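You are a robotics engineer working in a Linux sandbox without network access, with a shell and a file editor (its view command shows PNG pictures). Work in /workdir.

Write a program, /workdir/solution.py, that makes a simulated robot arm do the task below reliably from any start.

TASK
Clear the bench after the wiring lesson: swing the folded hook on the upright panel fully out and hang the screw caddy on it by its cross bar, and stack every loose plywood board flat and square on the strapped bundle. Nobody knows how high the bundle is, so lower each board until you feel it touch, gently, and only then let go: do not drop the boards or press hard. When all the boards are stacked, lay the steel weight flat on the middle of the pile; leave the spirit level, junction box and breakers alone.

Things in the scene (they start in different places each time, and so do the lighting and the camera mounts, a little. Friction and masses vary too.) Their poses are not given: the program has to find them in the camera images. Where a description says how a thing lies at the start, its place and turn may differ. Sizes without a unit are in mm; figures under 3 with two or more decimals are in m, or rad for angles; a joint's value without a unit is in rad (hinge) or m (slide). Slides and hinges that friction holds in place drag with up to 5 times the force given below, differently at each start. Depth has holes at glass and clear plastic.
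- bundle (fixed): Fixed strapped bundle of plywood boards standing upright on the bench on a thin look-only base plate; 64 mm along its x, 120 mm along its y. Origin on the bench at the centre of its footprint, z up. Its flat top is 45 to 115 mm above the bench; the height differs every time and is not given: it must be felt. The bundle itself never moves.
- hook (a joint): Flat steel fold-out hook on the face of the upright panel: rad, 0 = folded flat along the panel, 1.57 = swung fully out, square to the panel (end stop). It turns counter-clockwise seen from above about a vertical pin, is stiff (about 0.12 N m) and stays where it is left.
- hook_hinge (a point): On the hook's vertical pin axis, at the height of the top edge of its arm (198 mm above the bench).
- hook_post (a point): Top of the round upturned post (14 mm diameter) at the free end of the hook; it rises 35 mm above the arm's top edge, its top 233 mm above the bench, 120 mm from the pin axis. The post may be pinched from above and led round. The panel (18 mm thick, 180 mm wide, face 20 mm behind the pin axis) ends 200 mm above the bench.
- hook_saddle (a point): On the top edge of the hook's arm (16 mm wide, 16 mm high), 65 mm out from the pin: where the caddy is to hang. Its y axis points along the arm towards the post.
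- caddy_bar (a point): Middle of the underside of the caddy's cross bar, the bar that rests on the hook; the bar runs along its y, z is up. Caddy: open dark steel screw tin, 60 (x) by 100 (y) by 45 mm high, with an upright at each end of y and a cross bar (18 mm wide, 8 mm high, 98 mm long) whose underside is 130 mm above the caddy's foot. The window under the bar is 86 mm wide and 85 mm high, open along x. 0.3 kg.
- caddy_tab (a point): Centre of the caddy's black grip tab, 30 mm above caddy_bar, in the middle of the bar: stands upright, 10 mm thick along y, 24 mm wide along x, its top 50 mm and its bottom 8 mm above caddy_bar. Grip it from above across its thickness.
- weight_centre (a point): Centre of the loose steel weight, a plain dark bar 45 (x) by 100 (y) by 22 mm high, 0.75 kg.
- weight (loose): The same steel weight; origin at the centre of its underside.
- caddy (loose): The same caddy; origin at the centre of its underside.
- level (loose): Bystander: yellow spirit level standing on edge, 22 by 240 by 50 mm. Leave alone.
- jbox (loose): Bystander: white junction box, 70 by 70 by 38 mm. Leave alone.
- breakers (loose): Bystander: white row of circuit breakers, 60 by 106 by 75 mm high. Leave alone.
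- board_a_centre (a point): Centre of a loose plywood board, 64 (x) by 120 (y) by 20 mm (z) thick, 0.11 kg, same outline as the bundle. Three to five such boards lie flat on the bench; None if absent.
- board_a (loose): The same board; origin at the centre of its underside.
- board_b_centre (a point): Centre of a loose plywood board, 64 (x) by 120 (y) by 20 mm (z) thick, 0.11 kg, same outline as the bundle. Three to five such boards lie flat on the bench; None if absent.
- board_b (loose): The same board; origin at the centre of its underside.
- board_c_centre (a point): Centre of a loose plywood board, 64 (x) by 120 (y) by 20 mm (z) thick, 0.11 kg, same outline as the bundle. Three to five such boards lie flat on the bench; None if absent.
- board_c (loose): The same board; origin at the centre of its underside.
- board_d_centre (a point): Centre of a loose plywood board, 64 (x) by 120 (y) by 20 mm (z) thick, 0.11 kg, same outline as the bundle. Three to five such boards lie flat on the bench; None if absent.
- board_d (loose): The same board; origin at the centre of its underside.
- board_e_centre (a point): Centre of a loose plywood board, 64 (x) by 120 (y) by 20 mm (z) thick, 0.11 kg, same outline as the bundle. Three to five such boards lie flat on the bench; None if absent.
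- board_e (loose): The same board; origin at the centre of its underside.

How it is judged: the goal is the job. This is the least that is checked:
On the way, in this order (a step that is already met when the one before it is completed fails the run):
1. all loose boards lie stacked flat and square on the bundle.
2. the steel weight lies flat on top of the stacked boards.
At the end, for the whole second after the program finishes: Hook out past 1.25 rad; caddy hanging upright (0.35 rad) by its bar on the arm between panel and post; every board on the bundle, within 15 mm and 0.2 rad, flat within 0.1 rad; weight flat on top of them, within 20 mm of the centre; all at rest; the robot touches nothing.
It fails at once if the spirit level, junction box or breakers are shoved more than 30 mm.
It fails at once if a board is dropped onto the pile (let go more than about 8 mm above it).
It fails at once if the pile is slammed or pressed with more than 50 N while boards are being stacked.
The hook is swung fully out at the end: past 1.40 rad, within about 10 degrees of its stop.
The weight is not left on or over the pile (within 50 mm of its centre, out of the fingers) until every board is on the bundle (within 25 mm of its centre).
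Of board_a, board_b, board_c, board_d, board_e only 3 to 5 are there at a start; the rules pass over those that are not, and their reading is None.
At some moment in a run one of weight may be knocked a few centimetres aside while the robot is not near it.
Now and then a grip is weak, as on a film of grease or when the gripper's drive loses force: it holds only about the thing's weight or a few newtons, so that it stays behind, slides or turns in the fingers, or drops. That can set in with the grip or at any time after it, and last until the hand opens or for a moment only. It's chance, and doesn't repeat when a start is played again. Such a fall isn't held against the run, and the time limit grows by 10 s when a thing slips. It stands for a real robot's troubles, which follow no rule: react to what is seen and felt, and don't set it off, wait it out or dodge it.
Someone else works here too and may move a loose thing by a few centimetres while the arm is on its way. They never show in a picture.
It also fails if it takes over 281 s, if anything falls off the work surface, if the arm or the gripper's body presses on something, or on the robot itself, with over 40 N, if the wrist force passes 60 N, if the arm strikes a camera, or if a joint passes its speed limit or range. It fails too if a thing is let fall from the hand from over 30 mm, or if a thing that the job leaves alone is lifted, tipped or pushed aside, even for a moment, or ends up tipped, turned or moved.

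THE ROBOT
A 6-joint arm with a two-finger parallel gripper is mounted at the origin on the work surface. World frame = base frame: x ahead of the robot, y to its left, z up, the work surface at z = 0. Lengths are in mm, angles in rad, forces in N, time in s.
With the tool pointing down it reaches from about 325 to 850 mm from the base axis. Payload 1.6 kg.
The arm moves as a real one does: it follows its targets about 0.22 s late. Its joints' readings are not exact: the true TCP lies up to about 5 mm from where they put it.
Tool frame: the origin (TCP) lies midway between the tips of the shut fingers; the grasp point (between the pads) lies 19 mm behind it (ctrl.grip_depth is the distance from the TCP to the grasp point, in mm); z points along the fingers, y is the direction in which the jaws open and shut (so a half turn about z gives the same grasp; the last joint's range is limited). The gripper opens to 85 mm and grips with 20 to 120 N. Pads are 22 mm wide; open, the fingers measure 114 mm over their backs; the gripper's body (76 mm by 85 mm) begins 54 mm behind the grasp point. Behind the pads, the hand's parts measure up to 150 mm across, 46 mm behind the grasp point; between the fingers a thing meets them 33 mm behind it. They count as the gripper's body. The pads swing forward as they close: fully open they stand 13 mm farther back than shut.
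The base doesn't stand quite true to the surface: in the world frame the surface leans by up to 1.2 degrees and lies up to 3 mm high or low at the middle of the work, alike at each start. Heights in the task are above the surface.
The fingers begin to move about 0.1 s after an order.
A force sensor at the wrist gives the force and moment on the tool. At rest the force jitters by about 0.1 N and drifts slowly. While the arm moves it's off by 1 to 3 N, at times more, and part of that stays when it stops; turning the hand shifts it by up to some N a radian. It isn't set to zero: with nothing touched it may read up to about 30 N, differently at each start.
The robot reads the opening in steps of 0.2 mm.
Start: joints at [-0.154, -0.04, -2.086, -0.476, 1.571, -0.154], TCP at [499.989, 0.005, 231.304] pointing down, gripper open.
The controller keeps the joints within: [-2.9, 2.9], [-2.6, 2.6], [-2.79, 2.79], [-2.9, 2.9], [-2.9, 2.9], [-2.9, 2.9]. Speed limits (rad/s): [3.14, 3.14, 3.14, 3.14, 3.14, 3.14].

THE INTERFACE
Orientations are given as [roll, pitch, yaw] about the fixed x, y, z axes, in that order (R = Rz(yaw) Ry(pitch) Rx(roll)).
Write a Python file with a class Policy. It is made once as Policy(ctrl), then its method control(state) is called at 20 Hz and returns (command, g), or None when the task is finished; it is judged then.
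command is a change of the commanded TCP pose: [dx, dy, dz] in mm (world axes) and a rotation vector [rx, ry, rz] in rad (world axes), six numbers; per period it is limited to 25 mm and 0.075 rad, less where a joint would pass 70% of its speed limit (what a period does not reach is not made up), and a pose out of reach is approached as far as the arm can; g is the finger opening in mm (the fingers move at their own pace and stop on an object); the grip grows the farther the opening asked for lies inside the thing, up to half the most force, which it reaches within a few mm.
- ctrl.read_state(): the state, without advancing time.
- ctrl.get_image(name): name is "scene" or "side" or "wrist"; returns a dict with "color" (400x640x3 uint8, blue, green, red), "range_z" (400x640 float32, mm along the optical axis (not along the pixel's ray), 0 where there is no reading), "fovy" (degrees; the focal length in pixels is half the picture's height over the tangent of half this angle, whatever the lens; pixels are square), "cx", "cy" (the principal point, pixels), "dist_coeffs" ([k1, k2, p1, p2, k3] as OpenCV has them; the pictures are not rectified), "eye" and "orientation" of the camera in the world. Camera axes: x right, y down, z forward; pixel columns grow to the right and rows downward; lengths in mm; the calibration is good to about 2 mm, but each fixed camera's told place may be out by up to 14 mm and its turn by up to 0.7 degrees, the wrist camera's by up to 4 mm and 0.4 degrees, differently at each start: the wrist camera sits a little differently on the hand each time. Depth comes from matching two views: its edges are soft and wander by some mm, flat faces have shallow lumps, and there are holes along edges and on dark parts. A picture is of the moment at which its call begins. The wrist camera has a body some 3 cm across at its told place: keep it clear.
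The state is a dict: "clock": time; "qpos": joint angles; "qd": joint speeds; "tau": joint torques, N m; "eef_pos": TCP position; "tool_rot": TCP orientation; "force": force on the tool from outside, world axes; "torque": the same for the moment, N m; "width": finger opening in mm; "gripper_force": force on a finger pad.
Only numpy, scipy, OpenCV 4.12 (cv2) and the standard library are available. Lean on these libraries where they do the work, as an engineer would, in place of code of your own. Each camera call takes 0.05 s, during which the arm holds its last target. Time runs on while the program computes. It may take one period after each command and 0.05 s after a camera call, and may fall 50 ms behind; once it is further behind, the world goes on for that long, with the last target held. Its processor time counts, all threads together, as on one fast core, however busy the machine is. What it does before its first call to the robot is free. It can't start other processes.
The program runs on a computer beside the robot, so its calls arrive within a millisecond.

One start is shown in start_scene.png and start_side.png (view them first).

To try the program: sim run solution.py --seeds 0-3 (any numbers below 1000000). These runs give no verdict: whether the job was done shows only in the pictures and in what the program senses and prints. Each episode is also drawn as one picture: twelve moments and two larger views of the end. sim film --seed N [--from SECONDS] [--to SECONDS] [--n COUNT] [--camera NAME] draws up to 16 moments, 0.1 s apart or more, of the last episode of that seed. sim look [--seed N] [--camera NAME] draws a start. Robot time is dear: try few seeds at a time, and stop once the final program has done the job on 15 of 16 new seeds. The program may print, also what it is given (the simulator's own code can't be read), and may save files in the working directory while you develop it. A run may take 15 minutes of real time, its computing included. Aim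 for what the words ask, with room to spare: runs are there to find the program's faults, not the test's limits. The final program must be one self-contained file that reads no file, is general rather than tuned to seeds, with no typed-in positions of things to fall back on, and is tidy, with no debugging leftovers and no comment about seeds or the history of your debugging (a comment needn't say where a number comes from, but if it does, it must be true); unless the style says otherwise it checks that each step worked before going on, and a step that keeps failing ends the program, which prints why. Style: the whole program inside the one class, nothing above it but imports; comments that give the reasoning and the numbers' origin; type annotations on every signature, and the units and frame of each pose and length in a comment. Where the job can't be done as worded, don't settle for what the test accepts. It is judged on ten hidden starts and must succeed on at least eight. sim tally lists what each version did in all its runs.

View /workdir/start_scene.png

View /workdir/start_side.png

```bash
cd /workdir; ls -la; sim --help; sim run --help; sim look --help; sim film --help; nproc; python3 -c "import numpy,scipy,cv2;print(numpy.__version__,scipy.__version__,cv2.__version__)"; python3 -c "import matplotlib"
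```

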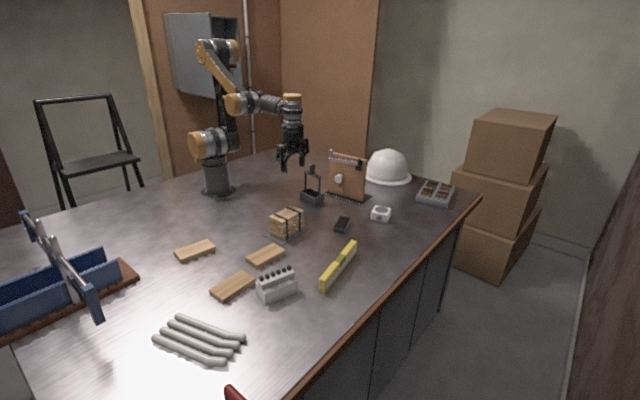

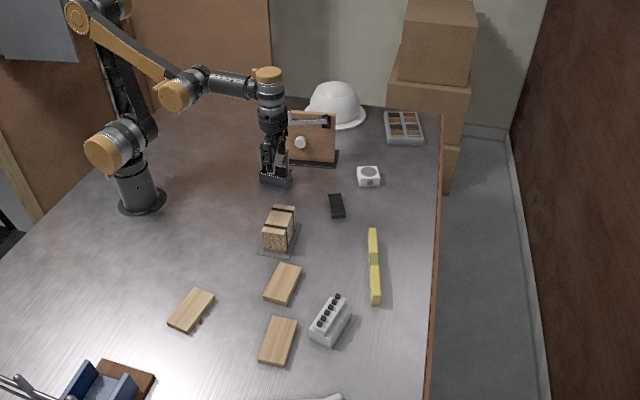

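```text
total 688
drwxr-xr-x  3 agent agent   4096 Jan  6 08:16 .
drwxr-xr-x 23 root  root    4096 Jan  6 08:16 ..
drwxr-xr-x  2 agent agent   4096 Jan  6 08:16 pics
-rw-r--r--  1 agent agent 345178 Jan  1  1970 start_scene.png
-rw-r--r--  1 agent agent 340278 Jan  1  1970 start_side.png
usage: sim [-h] {run,look,film,tally} ...

positional arguments:
  {run,look,film,tally}

options:
  -h, --help            show this help message and exit
usage: sim run [-h] [--seeds SEEDS] [--film] program

positional arguments:
  program

options:
  -h, --help     show this help message and exit
  --seeds SEEDS
  --film
usage: sim look [-h] [--seed SEED] [--camera CAMERA]

options:
  -h, --help       show this help message and exit
  --seed SEED
  --camera CAMERA
usage: sim film [-h] [--seed SEED] [--from START] [--to STOP] [--n N]
                [--camera CAMERA]

options:
  -h, --help       show this help message and exit
  --seed SEED
  --from START
  --to STOP
  --n N
  --camera CAMERA
4
2.3.5 1.16.1 4.12.0
Traceback (most recent call last):
  File "<string>", line 1, in <module>
    import matplotlib
ModuleNotFoundError: No module named 'matplotlib'
```

```bash
cd /workdir; for s in 1 2 3 4 5 6; do sim look --seed $s --camera side; done; sim look --seed 1 --camera wrist; ls pics; sim tally
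```

```text
picture: /workdir/pics/look_1.png
picture: /workdir/pics/look_2.png
picture: /workdir/pics/look_3.png
picture: /workdir/pics/look_4.png
picture: /workdir/pics/look_5.png
picture: /workdir/pics/look_6.png
picture: /workdir/pics/look_7.png
look_1.png
look_2.png
look_3.png
look_4.png
look_5.png
look_6.png
look_7.png
no runs yet
```

```bash
cd /workdir; python3 -c "
import cv2,numpy as np
im=[cv2.imread(f'pics/look_{i}.png') for i in range(1,8)]
print([i.shape for i in im])
cv2.imwrite('m.png',np.vstack([np.hstack(im[i:i+2]) for i in (0,2,4)]))"
```

View /workdir/m.png

View /workdir/pics/look_7.png

```text
[(400, 640, 3), (400, 640, 3), (400, 640, 3), (400, 640, 3), (400, 640, 3), (400, 640, 3), (400, 640, 3)]
```

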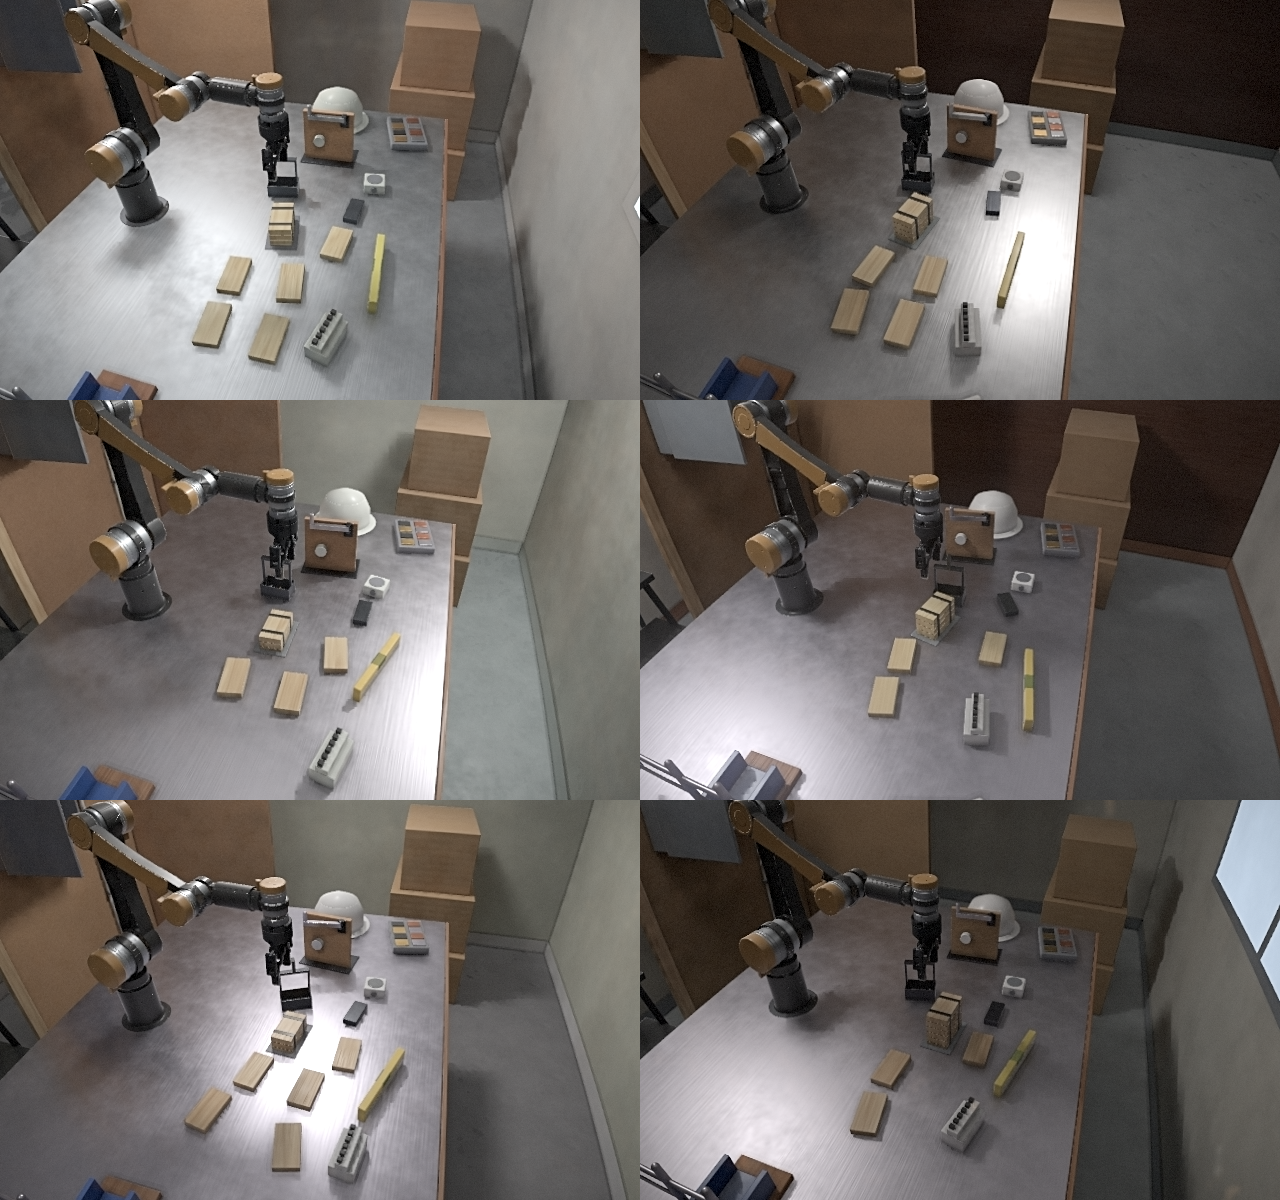

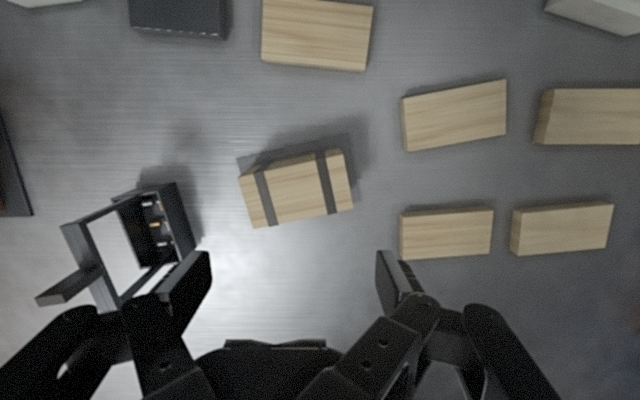

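```bash
cd /workdir; mkdir -p d; cat > ex1.py <<'E'
import numpy as np, pickle, time
from scipy.spatial.transform import Rotation as Rot
class Policy:
    def __init__(s, ctrl):
        s.c=ctrl; s.g=85.; s.gen=s.run(); s.p=None; s.log=[]; s.im=[]
        print(ctrl.grip_depth,[a for a in dir(ctrl) if a[0]!='_'])
    def control(s, st):
        s.st=st
        if s.p is None:
            print(st); s.p=np.array(st['eef_pos'],float); s.R=Rot.from_euler('xyz',st['tool_rot']); s.R0=s.R
        s.log.append((dict(st),s.p.copy()))
        return next(s.gen,None)
    def go(s,p,yaw,v=300):
        R=Rot.from_euler('z',yaw)*s.R0; p=np.array(p,float); p0=s.p.copy(); rv=(R*s.R.inv()).as_rotvec()
        n=int(max(np.linalg.norm(p-p0)/v,np.linalg.norm(rv)/0.9,0.3)*1.5*20)+1; u0=0
        for i in range(1,n+1):
            t=i/n;u=t*t*(3-2*t); d=(p-p0)*(u-u0); s.p=s.p+d
            yield np.r_[d,rv*(u-u0)],s.g
            u0=u
        s.R=R
        for i in range(14): yield np.zeros(6),s.g
    def snap(s,n):
        im=s.c.get_image(n); s.im.append((n,im,dict(s.c.read_state())))
    def run(s):
        for n in('scene','side','wrist'): s.snap(n); yield np.zeros(6),s.g
        print({k:v for k,v in s.im[-1][1].items() if k not in('color','range_z')})
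        for p,y in [((500,0,340),0),((480,-230,300),0),((520,230,360),0),((520,300,320),0),((520,300,320),1.57),((500,0,250),1.57),((500,0,250),0),((500,0,250),-1.57)]:
            yield from s.go(p,y); s.snap('wrist'); print(s.st['eef_pos'],s.p,np.round(s.st['qpos'],2),np.round(s.st['force'],1))
        s.g=0
        for i in range(25): yield np.zeros(6),s.g
        s.snap('wrist')
        pickle.dump((s.im,s.log),open('d/ex_%d.pkl'%(time.time()*10%1e6),'wb'))
E
time sim run ex1.py --seeds 1-2; ls d
```

```text
seed 1: ran (23.1 s, 0.05 s of it while the program computed)
  peaks (forces smoothed over 0.04 s; joint_speed as a share of its limit): {'wrist_N': 1.92, 'joint_speed': 0.28}
  printed:
    18.700000000000003 ['MotionError', 'get_image', 'grip_depth', 'read_state']
    {'clock': 0.0, 'qpos': array([-0.15365101, -0.03798806, -2.08870295, -0.4734404 ,  1.57018043,
           -0.15379873]), 'qd': array([-0.00048876,  0.00034089, -0.00191677, -0.00051081,  0.00276499,
            0.00169802]), 'tau': array([  0.03846959, -14.88219302,  16.65744996,  -4.31018856,
             0.02597006,   0.02718082]), 'eef_pos': array([4.98542217e+02, 1.64715817e-01, 2.28732533e+02]), 'tool_rot': array([-3.14120885e+00,  6.49604197e-03,  1.50969884e-04]), 'force': array([ 1.17625972, -7.6586991 , -3.45330923]), 'torque': array([-0.01820505,  0.05265414, -0.11509493]), 'gripper_force': 0.0, 'width': 85.32300000000001}
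    {'fovy': 71.19902443780333, 'cx': 318.59704707013054, 'cy': 196.47840569948326, 'dist_coeffs': array([-0.0009367,  0.       ,  0.       ,  0.       ,  0.       ]), 'eye': array([575.51950034,  -9.67512157, 371.95215243]), 'orientation': array([ 2.83293057e+00,  1.41546869e-04, -1.57060972e+00])}
    [ 5.01362235e+02 -3.34546290e-01  3.42188307e+02] [ 5.00000000e+02 -4.33680869e-18  3.40000000e+02] [-0.15 -0.13 -1.83 -0.13  1.57 -0.15] [ 1.2 -7.6 -3.6]
    [ 481.45647227 -230.00537475  302.60013839] [ 480. -230.  300.] [-0.59 -0.02 -1.85 -0.25  1.57 -0.59] [ 1.5 -7.1 -3.4]
    [521.4544111  229.74975303 362.55899327] [520. 230. 360.] [ 0.28  0.05 -1.6  -0.08  1.57  0.28] [ 1.1 -7.4 -3.5]
    [521.43258385 299.71973349 322.57843921] [520. 300. 320.] [ 0.39  0.15 -1.6  -0.18  1.57  0.39] [ 1.4 -7.6 -3.3]
    [521.39627217 299.82652542 322.4736028 ] [520. 300. 320.] [ 0.39  0.15 -1.6  -0.18  1.57 -1.18] [ 2.  -3.5 -3.6]
    [ 5.01455748e+02 -7.05566735e-02  2.52604247e+02] [5.00000000e+02 1.12576615e-13 2.50000000e+02] [-0.15 -0.06 -2.04 -0.41  1.57 -1.72] [ 2.  -3.3 -3.1]
    [ 5.01448781e+02 -1.65405939e-01  2.52581465e+02] [5.00000000e+02 5.47272253e-30 2.50000000e+02] [-0.15 -0.06 -2.04 -0.41  1.57 -0.15] [ 1.2 -7.4 -3.1]
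    [ 5.01453070e+02 -1.39333554e-01  2.52581197e+02] [5.00000000e+02 7.88230386e-46 2.50000000e+02] [-0.15 -0.06 -2.04 -0.41  1.57  1.42] [-3.  -7.2 -3.5]
seed 2: ran (23.05 s)
  peaks (forces smoothed over 0.04 s; joint_speed as a share of its limit): {'wrist_N': 1.92, 'joint_speed': 0.28}
  printed:
    18.700000000000003 ['MotionError', 'get_image', 'grip_depth', 'read_state']
    {'clock': 0.0, 'qpos': array([-0.15364789, -0.03798798, -2.08870146, -0.47343831,  1.57017791,
           -0.15379687]), 'qd': array([-0.00076158, -0.00102504,  0.00134268,  0.0003696 ,  0.00170491,
           -0.00181958]), 'tau': array([ 3.22433668e-02, -1.49079280e+01,  1.66418593e+01, -4.31510630e+00,
           -3.64268788e-03, -2.10371167e-02]), 'eef_pos': array([4.98542231e+02, 1.65702611e-01, 2.28732828e+02]), 'tool_rot': array([-3.14121126e+00,  6.49710091e-03,  1.52231338e-04]), 'force': array([ -0.31348636,  -2.88807363, -11.49916845]), 'torque': array([ 0.19849779, -0.0174013 , -0.00028319]), 'gripper_force': 0.0, 'width': 85.32300000000001}
    {'fovy': 71.19902443780333, 'cx': 318.59704707013054, 'cy': 196.47840569948326, 'dist_coeffs': array([-0.0009367,  0.       ,  0.       ,  0.       ,  0.       ]), 'eye': array([575.51684586,  -9.67999811, 371.95693761]), 'orientation': array([ 2.83293057e+00,  1.41546869e-04, -1.57060972e+00])}
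    [ 5.01361170e+02 -3.34884370e-01  3.42189745e+02] [500.   0. 340.] [-0.15 -0.13 -1.83 -0.13  1.57 -0.15] [ -0.1  -3.1 -11.6]
    [ 481.45601962 -230.00765287  302.60031901] [ 480. -230.  300.] [-0.59 -0.02 -1.85 -0.25  1.57 -0.59] [  0.   -3.2 -11.2]
    [521.45542299 229.74686209 362.55966915] [520. 230. 360.] [ 0.28  0.05 -1.6  -0.08  1.57  0.28] [ -0.3  -3.4 -11.7]
    [521.43258192 299.71819209 322.57677219] [520. 300. 320.] [ 0.39  0.15 -1.6  -0.18  1.57  0.39] [ -0.6  -3.1 -11.8]
    [521.39650609 299.82528225 322.4717642 ] [520. 300. 320.] [ 0.39  0.15 -1.6  -0.18  1.57 -1.18] [ -0.7  -1.8 -11.4]
    [ 5.01454264e+02 -7.09172461e-02  2.52601842e+02] [5.00000000e+02 1.12576615e-13 2.50000000e+02] [-0.15 -0.06 -2.04 -0.41  1.57 -1.72] [ -1.   -1.7 -11.3]
    [ 5.01448826e+02 -1.65370655e-01  2.52580123e+02] [5.00000000e+02 5.47272253e-30 2.50000000e+02] [-0.15 -0.06 -2.04 -0.41  1.57 -0.15] [ -0.2  -3.2 -11.5]
    [ 5.01453041e+02 -1.40534605e-01  2.52581880e+02] [5.00000000e+02 7.88230386e-46 2.50000000e+02] [-0.15 -0.06 -2.04 -0.41  1.57  1.42] [ -1.7  -3.2 -11.6]
seed 1 drawn, picture: /workdir/pics/film_2_1.png
seed 2 drawn, picture: /workdir/pics/film_2_2.png
2 run
ex_235064.pkl
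ex_235066.pkl

real	0m25.435s
user	0m0.021s
sys	0m0.012s
```

```bash
cd /workdir; cat > u.py <<'E'
import numpy as np,cv2,pickle
from scipy.spatial.transform import Rotation as Rot
np.set_printoptions(suppress=True,precision=3,linewidth=160)
def cloud(im):
    f=200/np.tan(np.radians(im['fovy'])/2);K=np.array([[f,0,im['cx']],[0,f,im['cy']],[0,0,1]])
    u,v=np.meshgrid(np.arange(640.),np.arange(400.))
    r=cv2.undistortPoints(np.stack([u,v],-1).reshape(-1,1,2),K,np.array(im['dist_coeffs'])).reshape(400,640,2)
    z=im['range_z'];P=np.dstack([r*z[...,None],z])
    return P@Rot.from_euler('xyz',im['orientation']).as_matrix().T+im['eye'],z>0
def hv(im,lo=-10,hi=250):
    P,ok=cloud(im);h=cv2.applyColorMap(np.clip((P[...,2]-lo)/(hi-lo)*255,0,255).astype('u1'),cv2.COLORMAP_TURBO);h[~ok]=0;return h
E
python3 -c "
from u import *
ims,log=pickle.load(open('d/ex_235064.pkl','rb'))
for l in log[:30]: print(l[0]['clock'],l[0]['eef_pos'],l[0]['tool_rot'],l[1])
for n,im,st in ims:
  R=Rot.from_euler('xyz',st['tool_rot']);print(n,im['fovy'],im['dist_coeffs'],im['eye'],R.inv().apply(im['eye']-st['eef_pos']),(R.inv()*Rot.from_euler('xyz',im['orientation'])).as_euler('xyz'))
rows=[np.hstack([im['color'],hv(im)]) for n,im,st in ims]
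cv2.imwrite('m.png',np.vstack(rows[:4]));cv2.imwrite('m2.png',np.vstack(rows[4:8]));cv2.imwrite('m3.png',np.vstack(rows[8:]))
for l in log[-26:]: print(l[0]['width'],l[0]['gripper_force'],end='; ')
"
```

View /workdir/m.png

View /workdir/m2.png

View /workdir/m3.png

```text
0.0 [498.542   0.165 228.733] [-3.141  0.006  0.   ] [498.542   0.165 228.733]
0.1 [498.542   0.165 228.734] [-3.141  0.006  0.   ] [498.542   0.165 228.733]
0.2 [498.544   0.164 228.736] [-3.141  0.006  0.   ] [498.542   0.165 228.733]
0.3 [498.542   0.163 228.732] [-3.141  0.006  0.   ] [498.542   0.165 228.733]
0.35 [498.543   0.166 228.734] [-3.141  0.006  0.   ] [498.571   0.161 230.922]
0.4 [498.541   0.165 228.733] [-3.141  0.006  0.   ] [498.65    0.153 236.975]
0.45 [498.353   0.18  228.856] [-3.141  0.007  0.   ] [498.77    0.139 246.118]
0.5 [498.26    0.107 230.674] [-3.141  0.008 -0.   ] [498.92    0.122 257.58 ]
0.55 [498.602  -0.12  235.041] [-3.141  0.008 -0.   ] [499.091   0.103 270.587]
0.6 [499.066  -0.438 241.518] [-3.141  0.007 -0.001] [499.271   0.082 284.366]
0.65 [499.454  -0.858 249.725] [ 3.141  0.007 -0.001] [499.452   0.062 298.146]
0.7 [499.973  -0.78  259.614] [ 3.141  0.006 -0.001] [499.622   0.043 311.153]
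0.75 [500.529  -0.866 270.814] [ 3.141  0.005 -0.001] [499.772   0.026 322.614]
0.8 [501.066  -0.951 282.751] [ 3.141  0.005 -0.001] [499.892   0.012 331.758]
0.85 [501.518  -1.021 294.772] [ 3.141  0.004 -0.001] [499.971   0.003 337.811]
0.9 [501.845  -1.073 306.174] [ 3.141  0.003 -0.001] [500.  -0. 340.]
0.95 [502.026  -1.1   316.229] [ 3.141  0.002 -0.001] [500.  -0. 340.]
1.0 [502.044  -1.102 324.245] [ 3.141  0.002 -0.001] [500.  -0. 340.]
1.05 [501.891  -1.075 329.96 ] [ 3.141  0.002 -0.001] [500.  -0. 340.]
1.1 [501.656  -1.039 333.793] [ 3.141  0.002 -0.001] [500.  -0. 340.]
1.15 [501.469  -1.011 336.403] [ 3.141  0.002 -0.001] [500.  -0. 340.]
1.2 [501.359  -0.966 338.198] [ 3.141  0.002 -0.001] [500.  -0. 340.]
1.25 [501.302  -0.914 339.438] [ 3.141  0.002 -0.001] [500.  -0. 340.]
1.3 [501.28   -0.873 340.297] [ 3.141  0.002 -0.001] [500.  -0. 340.]
1.35 [501.278  -0.78  340.902] [ 3.141  0.002 -0.001] [500.  -0. 340.]
1.4 [501.289  -0.676 341.343] [ 3.141  0.001 -0.001] [500.  -0. 340.]
1.45 [501.307  -0.572 341.659] [ 3.141  0.001 -0.001] [500.  -0. 340.]
1.5 [501.325  -0.478 341.89 ] [ 3.141  0.001 -0.   ] [500.  -0. 340.]
1.55 [501.345  -0.398 342.063] [ 3.142  0.001 -0.   ] [500.  -0. 340.]
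1.6 [501.362  -0.335 342.188] [ 3.142  0.001 -0.   ] [500.  -0. 340.]
scene 61.74416579394635 [0.005 0.    0.    0.    0.   ] [1281.988 -846.179  651.228] [ 780.555  846.297 -427.905] [ 1.13   0.004 -0.675]
side 51.13003475791499 [-0.109  0.     0.     0.     0.   ] [ 852.033 -854.249  876.568] [ 349.149  854.216 -650.444] [ 0.879 -0.032 -0.244]
wrist 71.19902443780333 [-0.001  0.     0.     0.     0.   ] [575.52   -9.675 371.952] [  76.043    9.796 -143.718] [-0.302  0.     1.571]
wrist 71.19902443780333 [-0.001  0.     0.     0.     0.   ] [577.496 -10.135 485.857] [  76.046    9.854 -143.61 ] [-0.302  0.     1.571]
wrist 71.19902443780333 [-0.001  0.     0.     0.     0.   ] [ 557.515 -239.76   446.313] [  76.046    9.752 -143.727] [-0.302  0.     1.571]
wrist 71.19902443780333 [-0.001  0.     0.     0.     0.   ] [597.503 219.92  506.272] [  76.045    9.825 -143.714] [-0.302  0.     1.571]
wrist 71.19902443780333 [-0.001  0.     0.     0.     0.   ] [597.496 289.87  466.279] [  76.041    9.822 -143.745] [-0.302  0.     1.571]
wrist 71.19902443780333 [-0.001  0.     0.     0.     0.   ] [531.276 375.867 466.184] [  76.051    9.794 -143.726] [-0.302  0.     1.571]
wrist 71.19902443780333 [-0.001  0.     0.     0.     0.   ] [511.292  76.004 396.302] [  76.069    9.796 -143.72 ] [-0.302  0.     1.571]
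wrist 71.19902443780333 [-0.001  0.     0.     0.     0.   ] [577.488  -9.962 396.299] [  76.044    9.797 -143.72 ] [-0.302  0.     1.571]
wrist 71.19902443780333 [-0.001  0.     0.     0.     0.   ] [491.715 -76.203 396.29 ] [  76.045    9.793 -143.716] [-0.302  0.     1.571]
wrist 71.19902443780333 [-0.001  0.     0.     0.     0.   ] [491.715 -76.203 396.302] [  76.044    9.796 -143.715] [-0.302  0.     1.571]
85.084 0.0; 85.084 0.0; 85.084 0.0; 79.348 0.0; 72.895 0.0; 65.72500000000001 0.0; 58.555 0.0; 51.146 0.0; 43.498000000000005 0.0; 35.611000000000004 0.0; 27.724000000000004 0.0; 19.598000000000003 0.0; 11.711 0.0; 4.3020000000000005 0.0; 0.23900000000000002 0.0; 0.0 0.0; 0.0 0.0; 0.0 0.0; 0.0 0.0; 0.0 0.0; 0.0 0.0; 0.0 0.0; 0.0 0.0; 0.0 0.0; 0.0 0.0; 0.0 0.0;
```

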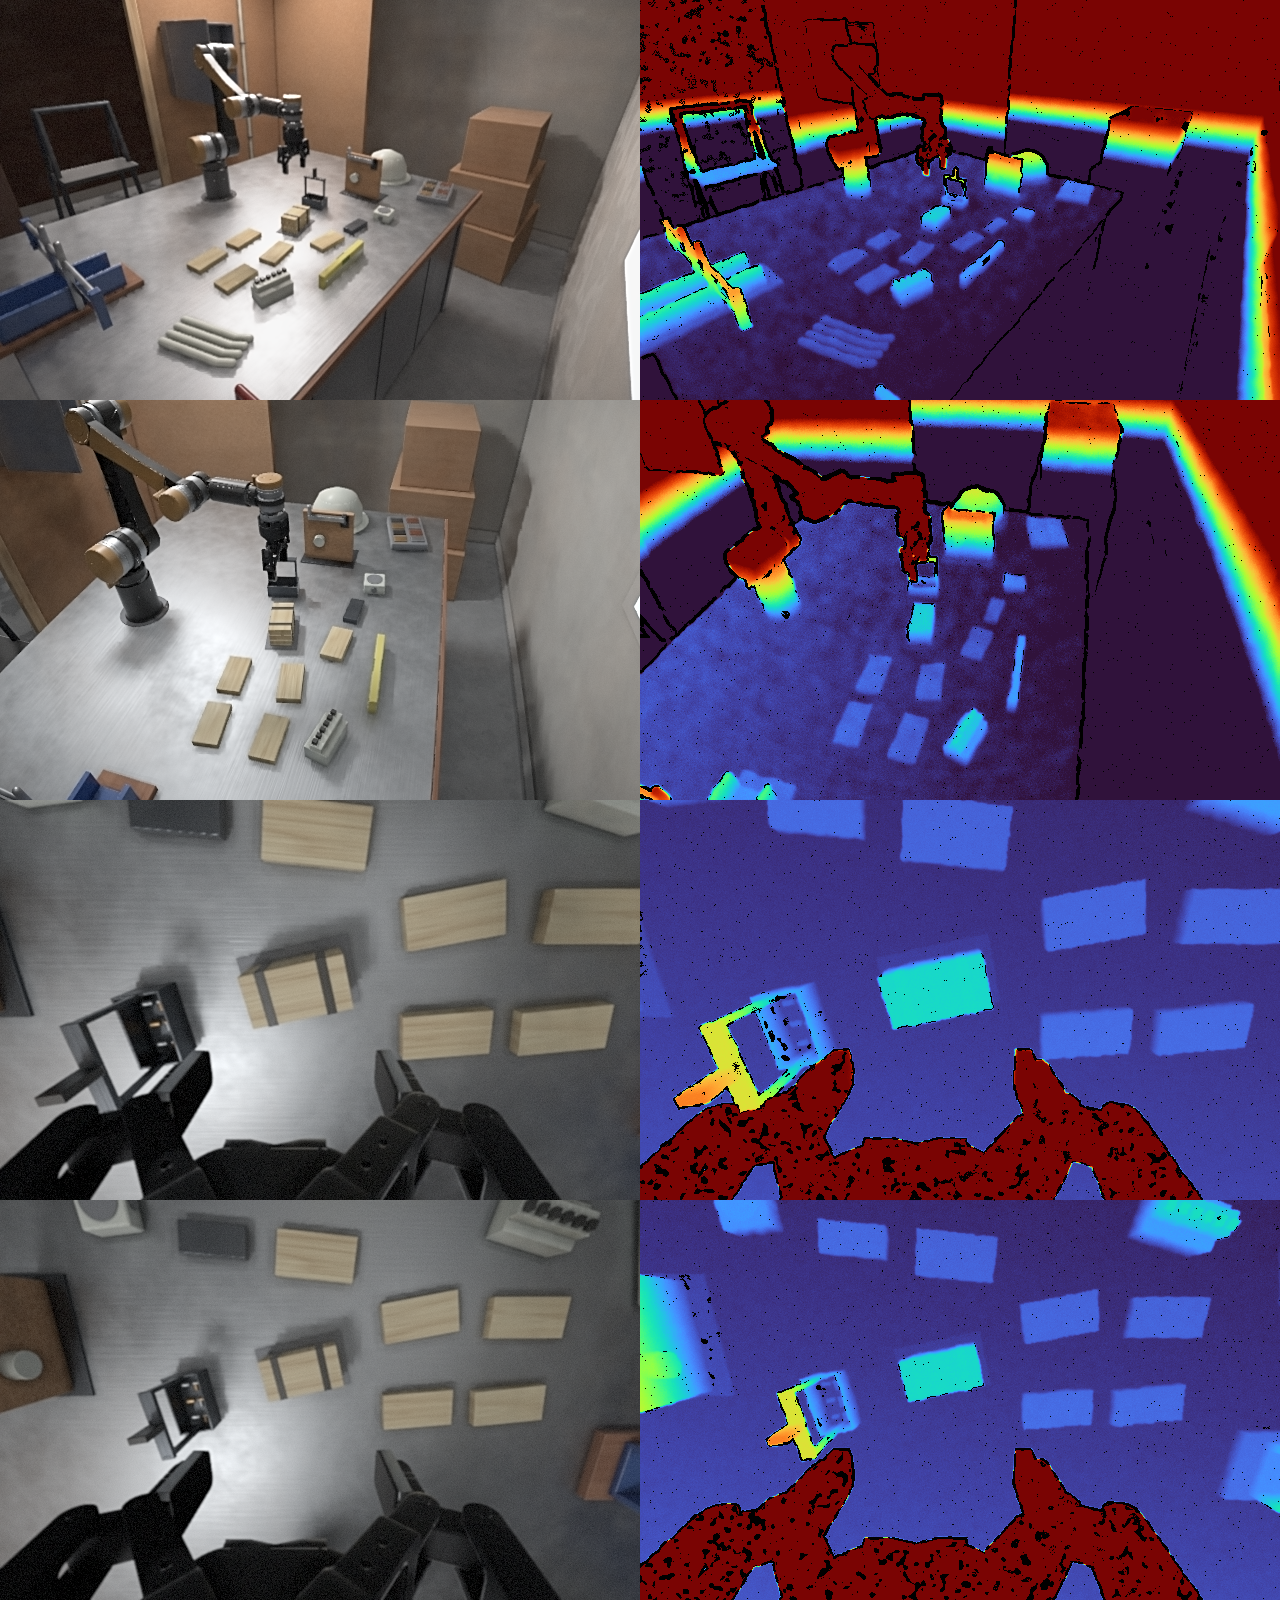

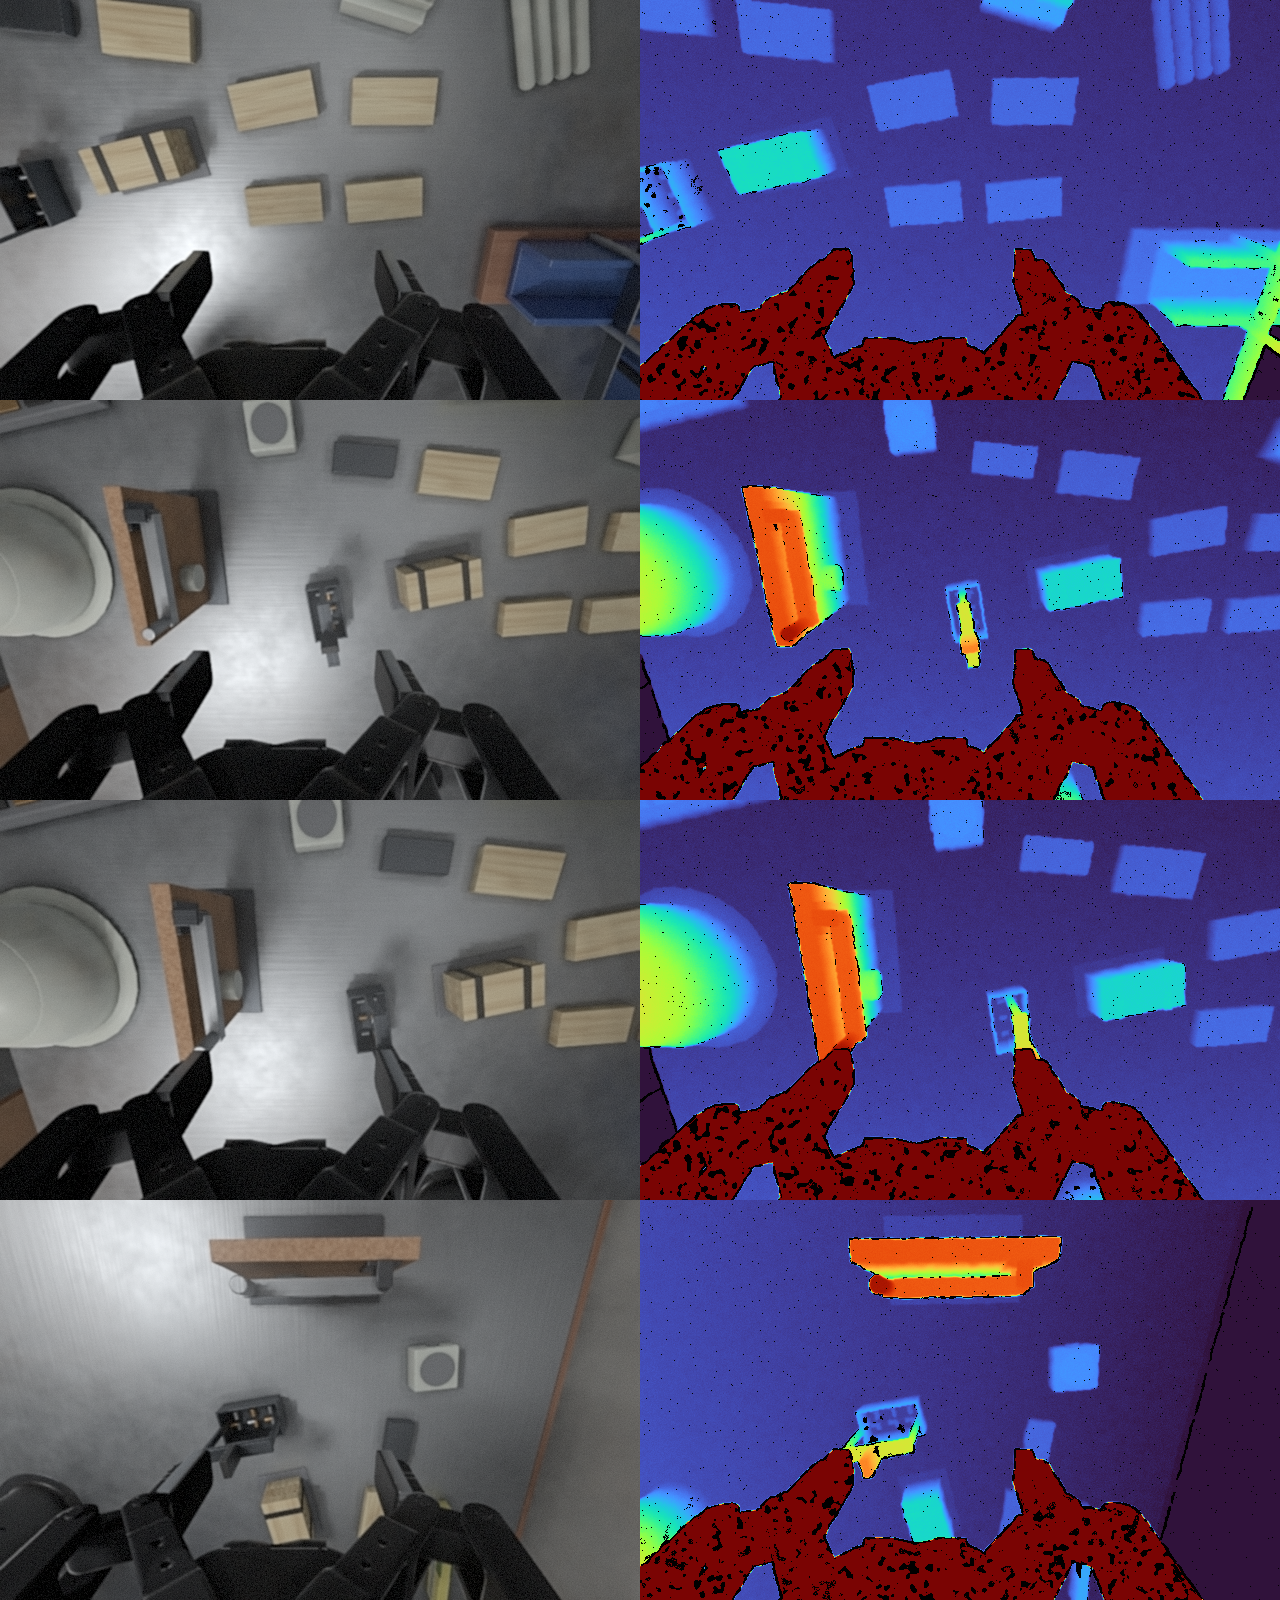

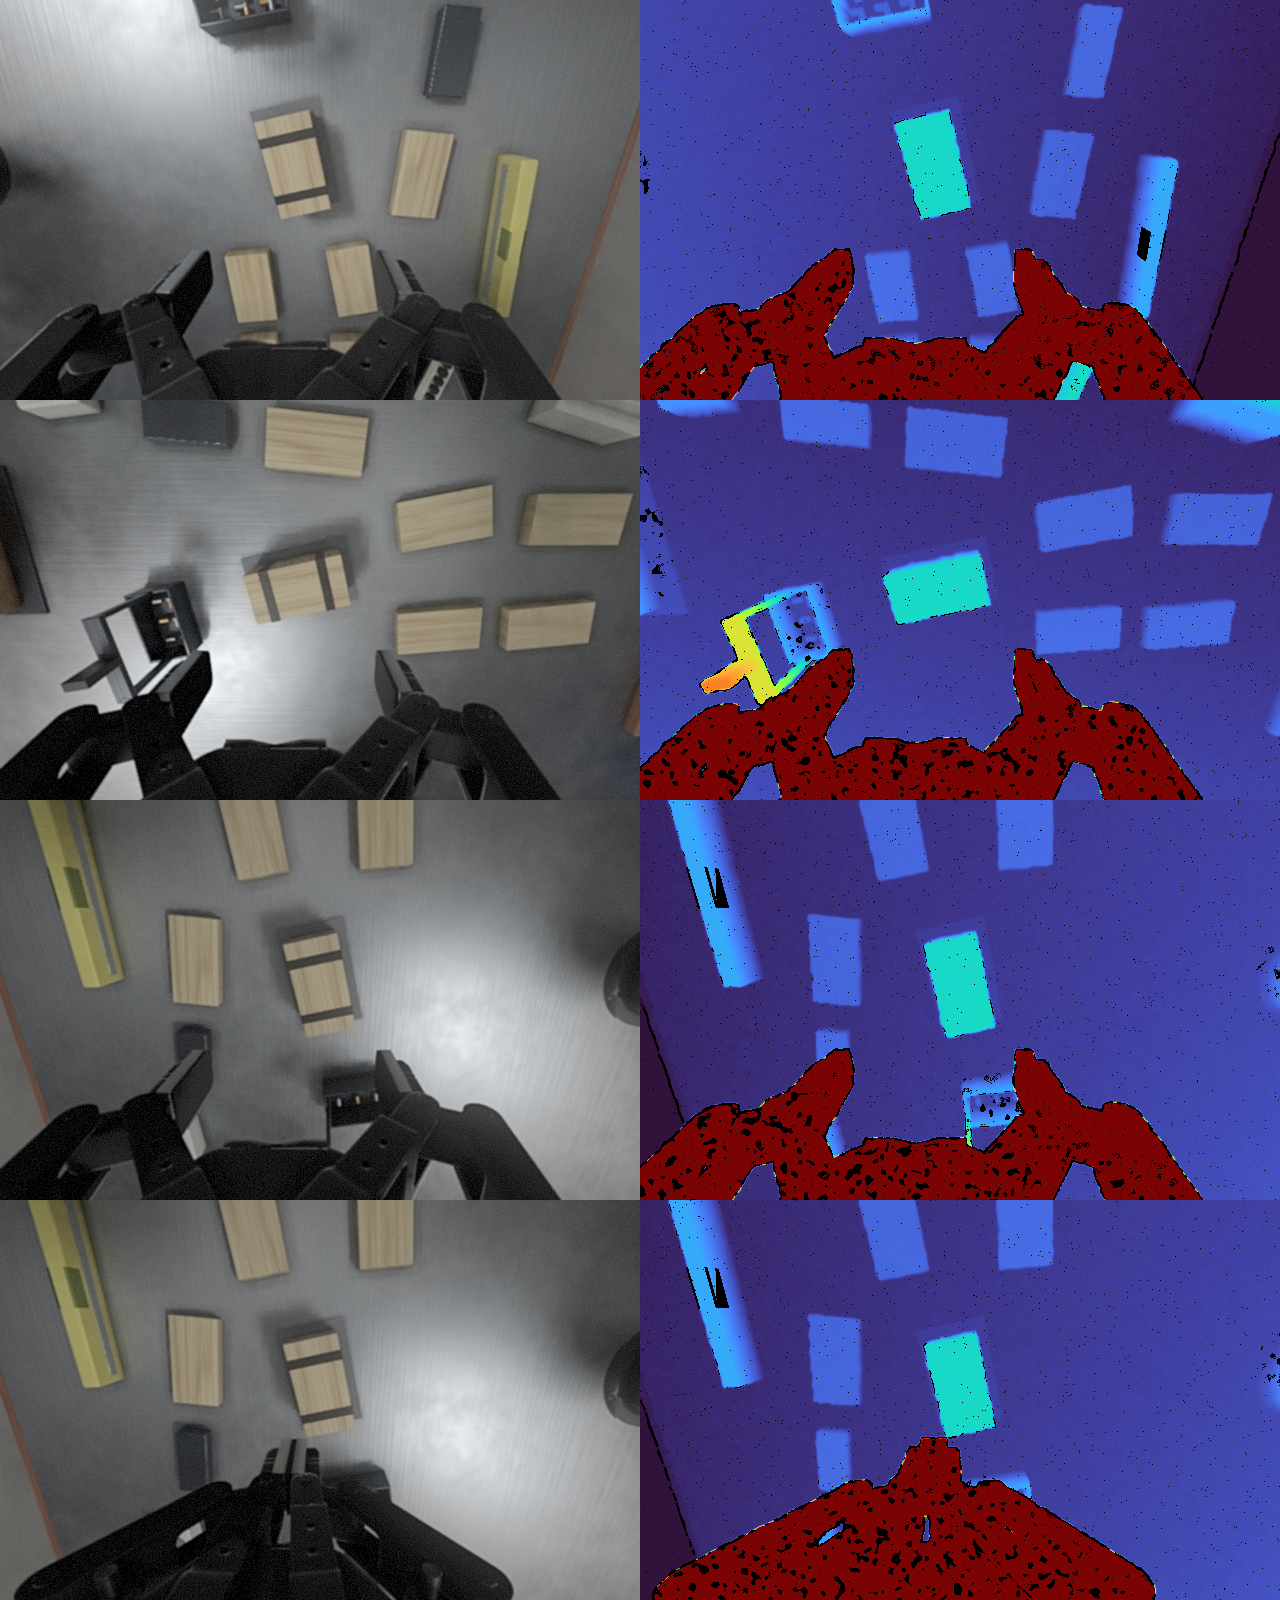

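```bash
cd /workdir; cat > a1.py <<'E'
from u import *
import glob
for f in sorted(glob.glob('d/ex_*')):
  ims,log=pickle.load(open(f,'rb'));print(f)
  for n,im,st in ims:
    P,ok=cloud(im);Q=P[ok&(abs(P[...,2])<25)&(np.hypot(P[...,0]-550,P[...,1])<450)][::5]
    m=np.ones(len(Q),bool)
    for t in (10,6,4,3,3):
        A=np.c_[Q[:,0]-550,Q[:,1],np.ones(len(Q))];c=np.linalg.lstsq(A[m],Q[m,2],rcond=None)[0];r=Q[:,2]-A@c;m=abs(r)<t
    h=P[...,2]-c[0]*(P[...,0]-550)-c[1]*P[...,1]-c[2]
    s='%s yaw %.1f tilt %s z %.1f sd %.2f'%(n,st['tool_rot'][2],np.degrees(c[:2]),c[2],r[m].std())
    if n=='wrist':
      b=ok&(h>40)&(h<120)&(np.hypot(P[...,0]-530,P[...,1]+10)<85)
      if b.sum()>500:
        t=np.percentile(h[b],70);b&=abs(h-t)<3;b=cv2.morphologyEx(b.astype('u1'),cv2.MORPH_OPEN,np.ones((3,3)))>0
        R=cv2.minAreaRect(P[b][:,:2].astype('f4'));s+=' bundle %.1f %s'%(np.median(h[b]),np.r_[R[0],R[1],R[2]].round(1))
      s+=' board %.1f'%np.median(h[ok&(abs(h-20)<3)])
      b=ok&(abs(h-200)<8)&(P[...,1]>300)
      if b.sum()>500:s+=' panel %.1f'%np.percentile(h[b],60)
    print(s)
  for k in (2,3,8,11):
    n,im,st=ims[k];P,ok=cloud(im);T=Rot.from_euler('xyz',st['tool_rot']).inv().apply((P-st['eef_pos']).reshape(-1,3)).reshape(P.shape)
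    g=ok&(im['range_z']<185)&(abs(T[...,0])<20)&(T[...,2]>-45);g=cv2.erode(g.astype('u1'),np.ones((3,3)))>0
    for sg in((1,-1) if k<11 else (0,)):
      q=T[g&(T[...,1]*sg>=0)];print(k,len(q),np.percentile(q,[2,50,98],axis=0).T.round(1).tolist())
  F=np.array([l[0]['force'] for l in log]);print(F[4:60:2].T.round(1))
ims=[pickle.load(open(f,'rb'))[0] for f in sorted(glob.glob('d/ex_*'))]
cv2.imwrite('m.png',np.vstack([np.hstack([cv2.resize(cv2.convertScaleAbs(i[k][1]['color'][200:400,160:480],alpha=2),None,fx=2,fy=2) for k in (10,11)]) for i in ims]+[np.hstack([cv2.resize(ims[j][7][1]['color'][0:200,160:480],None,fx=2,fy=2,interpolation=cv2.INTER_CUBIC) for j in (0,1)])]))
E
python3 a1.py
```

View /workdir/m.png

```text
d/ex_235064.pkl
scene yaw 0.0 tilt [-0.636  0.142] z -4.9 sd 1.54
side yaw 0.0 tilt [-1.089 -0.329] z -3.2 sd 1.53
wrist yaw 0.0 tilt [-1.034  0.246] z 2.0 sd 0.85 bundle 66.8 [484.9  11.4  64.7 107.6  12.1] board 20.0
wrist yaw -0.0 tilt [-1.027  0.248] z 1.7 sd 0.95 bundle 66.8 [484.9  11.6  63.8 106.   11.9] board 20.0
wrist yaw 0.0 tilt [-0.874  0.276] z 3.7 sd 0.91 bundle 66.7 [489.1  11.7  63.3 109.6  11.3] board 20.0
wrist yaw -0.0 tilt [-1.155  0.165] z 0.3 sd 0.98 bundle 66.8 [481.9  11.1  63.7 105.2  12.4] board 20.0 panel 199.8
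wrist yaw -0.0 tilt [-1.184  0.132] z 0.0 sd 0.94 bundle 66.6 [479.9   9.2  67.4 107.6  12.3] board 20.1 panel 199.9
wrist yaw 1.6 tilt [-1.137 -0.097] z 1.2 sd 0.93 bundle 66.7 [474.5  23.6  62.6  73.8  12.1] board 20.7 panel 200.1
wrist yaw 1.6 tilt [-0.98   0.029] z 1.9 sd 0.87 bundle 66.8 [482.3   7.3  63.8 112.6  12. ] board 20.1
wrist yaw -0.0 tilt [-1.029  0.249] z 1.9 sd 0.87 bundle 66.8 [485.8  11.6  64.  107.7  11.3] board 20.0
wrist yaw -1.6 tilt [-0.807  0.302] z 2.2 sd 0.86 bundle 66.8 [490.7  10.8  63.2 111.5  11.8] board 19.9
wrist yaw -1.6 tilt [-0.806  0.306] z 2.2 sd 0.86 bundle 66.8 [490.9  10.7  62.3 111.6  12.2] board 20.0
2 1026 [[-8.4, 5.9, 10.1], [38.7, 40.1, 51.2], [-43.3, -33.8, -20.0]]
2 1130 [[-10.2, 3.2, 9.9], [-57.6, -46.5, -45.8], [-43.7, -34.9, -18.5]]
3 987 [[-8.3, 6.1, 10.0], [38.7, 39.8, 51.1], [-43.2, -34.4, -19.8]]
3 989 [[-10.0, 5.3, 9.9], [-58.0, -46.4, -45.5], [-43.7, -34.4, -18.5]]
8 953 [[-8.5, 6.1, 10.1], [38.6, 39.6, 50.9], [-43.3, -33.7, -20.0]]
8 1098 [[-10.0, 6.5, 9.9], [-57.9, -46.5, -45.6], [-43.5, -32.6, -18.3]]
11 1513 [[-5.4, 8.8, 10.1], [-15.6, -3.8, 8.7], [-41.6, -29.1, -9.5]]
[[ 1.1  1.1  1.4  1.3  1.5  0.9  1.4  1.   1.   1.3  1.3  1.4  1.5  1.3  1.3  1.7  1.4  1.4  1.8  2.1  1.4  1.7  1.   1.1  1.1  0.8  0.7  1. ]
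 [-7.5 -7.5 -7.  -7.6 -7.  -7.8 -7.5 -7.8 -7.6 -7.6 -7.8 -7.5 -7.6 -7.5 -7.6 -6.7 -6.8 -6.8 -6.6 -6.9 -7.8 -7.1 -7.1 -8.3 -8.1 -7.9 -8.1 -7.6]
 [-3.2 -3.9 -3.9 -4.8 -5.1 -3.4 -2.7 -2.4 -3.6 -3.1 -3.2 -3.5 -3.2 -3.4 -3.2 -3.  -3.4 -3.4 -4.  -3.2 -2.6 -3.4 -3.1 -3.1 -2.8 -3.7 -3.5 -3.4]]
d/ex_235066.pkl
scene yaw 0.0 tilt [-0.742  0.434] z 2.5 sd 1.48
side yaw 0.0 tilt [-0.238  0.12 ] z -0.1 sd 1.56
wrist yaw 0.0 tilt [-0.923 -0.029] z 1.0 sd 0.85 bundle 86.9 [472.9 -14.5 118.3  60.2  77.8] board 20.0
wrist yaw -0.0 tilt [-0.918 -0.024] z 0.7 sd 0.96 bundle 87.0 [472.8 -14.  115.8  59.7  76.5] board 20.0
wrist yaw 0.0 tilt [-0.771  0.003] z 1.6 sd 0.91 bundle 87.0 [475.7 -13.8 119.6  64.1  76.8] board 19.9
wrist yaw -0.0 tilt [-1.041 -0.112] z 0.3 sd 0.98 bundle 86.9 [470.4 -13.8 117.3  54.4  77.8] board 20.1 panel 199.9
wrist yaw -0.0 tilt [-1.078 -0.142] z 0.4 sd 0.94 bundle 86.9 [469.7 -13.9 118.9  53.2  78. ] board 20.3 panel 200.0
wrist yaw 1.6 tilt [-0.852  0.023] z -0.2 sd 0.93 bundle 87.1 [479.4  20.5  41.8  56.3  77.1] board 21.3 panel 200.1
wrist yaw 1.6 tilt [-0.702  0.132] z 1.2 sd 0.87 bundle 86.9 [473.9 -15.9 118.4  62.   78.2] board 20.3
wrist yaw -0.0 tilt [-0.924 -0.023] z 0.9 sd 0.87 bundle 86.9 [473.  -14.  118.3  60.1  77.5] board 20.0
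wrist yaw -1.6 tilt [-1.085  0.201] z 0.8 sd 0.85 bundle 87.0 [474.1 -10.4 117.8  61.1  77.1] board 20.0
wrist yaw -1.6 tilt [-1.082  0.203] z 0.8 sd 0.86 bundle 87.0 [474.2 -11.  117.3  61.3  77.7] board 20.1
2 883 [[-9.1, 4.6, 8.5], [41.9, 43.5, 54.6], [-43.2, -33.0, -18.6]]
2 1222 [[-10.6, 3.5, 8.7], [-55.0, -43.3, -42.5], [-43.6, -32.6, -17.0]]
3 1054 [[-10.1, 4.2, 8.5], [42.0, 42.8, 54.4], [-43.3, -32.9, -18.9]]
3 1205 [[-10.7, 3.8, 8.7], [-55.1, -43.3, -42.4], [-43.5, -33.7, -17.9]]
8 827 [[-8.8, 4.9, 8.7], [42.0, 44.7, 54.6], [-43.6, -34.7, -19.3]]
8 1457 [[-11.1, 3.0, 8.7], [-55.1, -43.3, -42.5], [-43.5, -32.4, -17.0]]
11 1606 [[-9.7, 7.6, 9.2], [-12.5, -0.5, 11.9], [-42.7, -27.3, -8.8]]
[[ -0.2  -0.2  -0.2  -0.9   0.1  -0.1  -0.3  -0.   -0.5  -0.3  -0.4  -0.3  -0.   -0.3  -0.4  -0.4  -0.8   0.1  -0.6   0.3  -1.   -0.4   0.1  -0.7  -0.8  -0.8
   -0.2  -0.3]
 [ -3.1  -2.8  -2.7  -2.8  -3.3  -3.   -2.8  -3.2  -3.4  -2.7  -2.9  -3.1  -3.   -3.1  -3.1  -2.2  -1.8  -2.4  -2.   -2.7  -2.5  -3.1  -3.1  -3.6  -3.4  -3.1
   -3.7  -3.1]
 [-11.5 -12.4 -12.1 -12.2 -12.2 -11.2 -10.4 -10.7 -10.7 -11.4 -11.6 -11.6 -11.5 -11.4 -11.5 -10.8 -11.6 -11.8 -11.9 -11.4 -11.2 -11.6 -11.  -11.7 -12.4 -11.9
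  -11.2 -11.7]]
```

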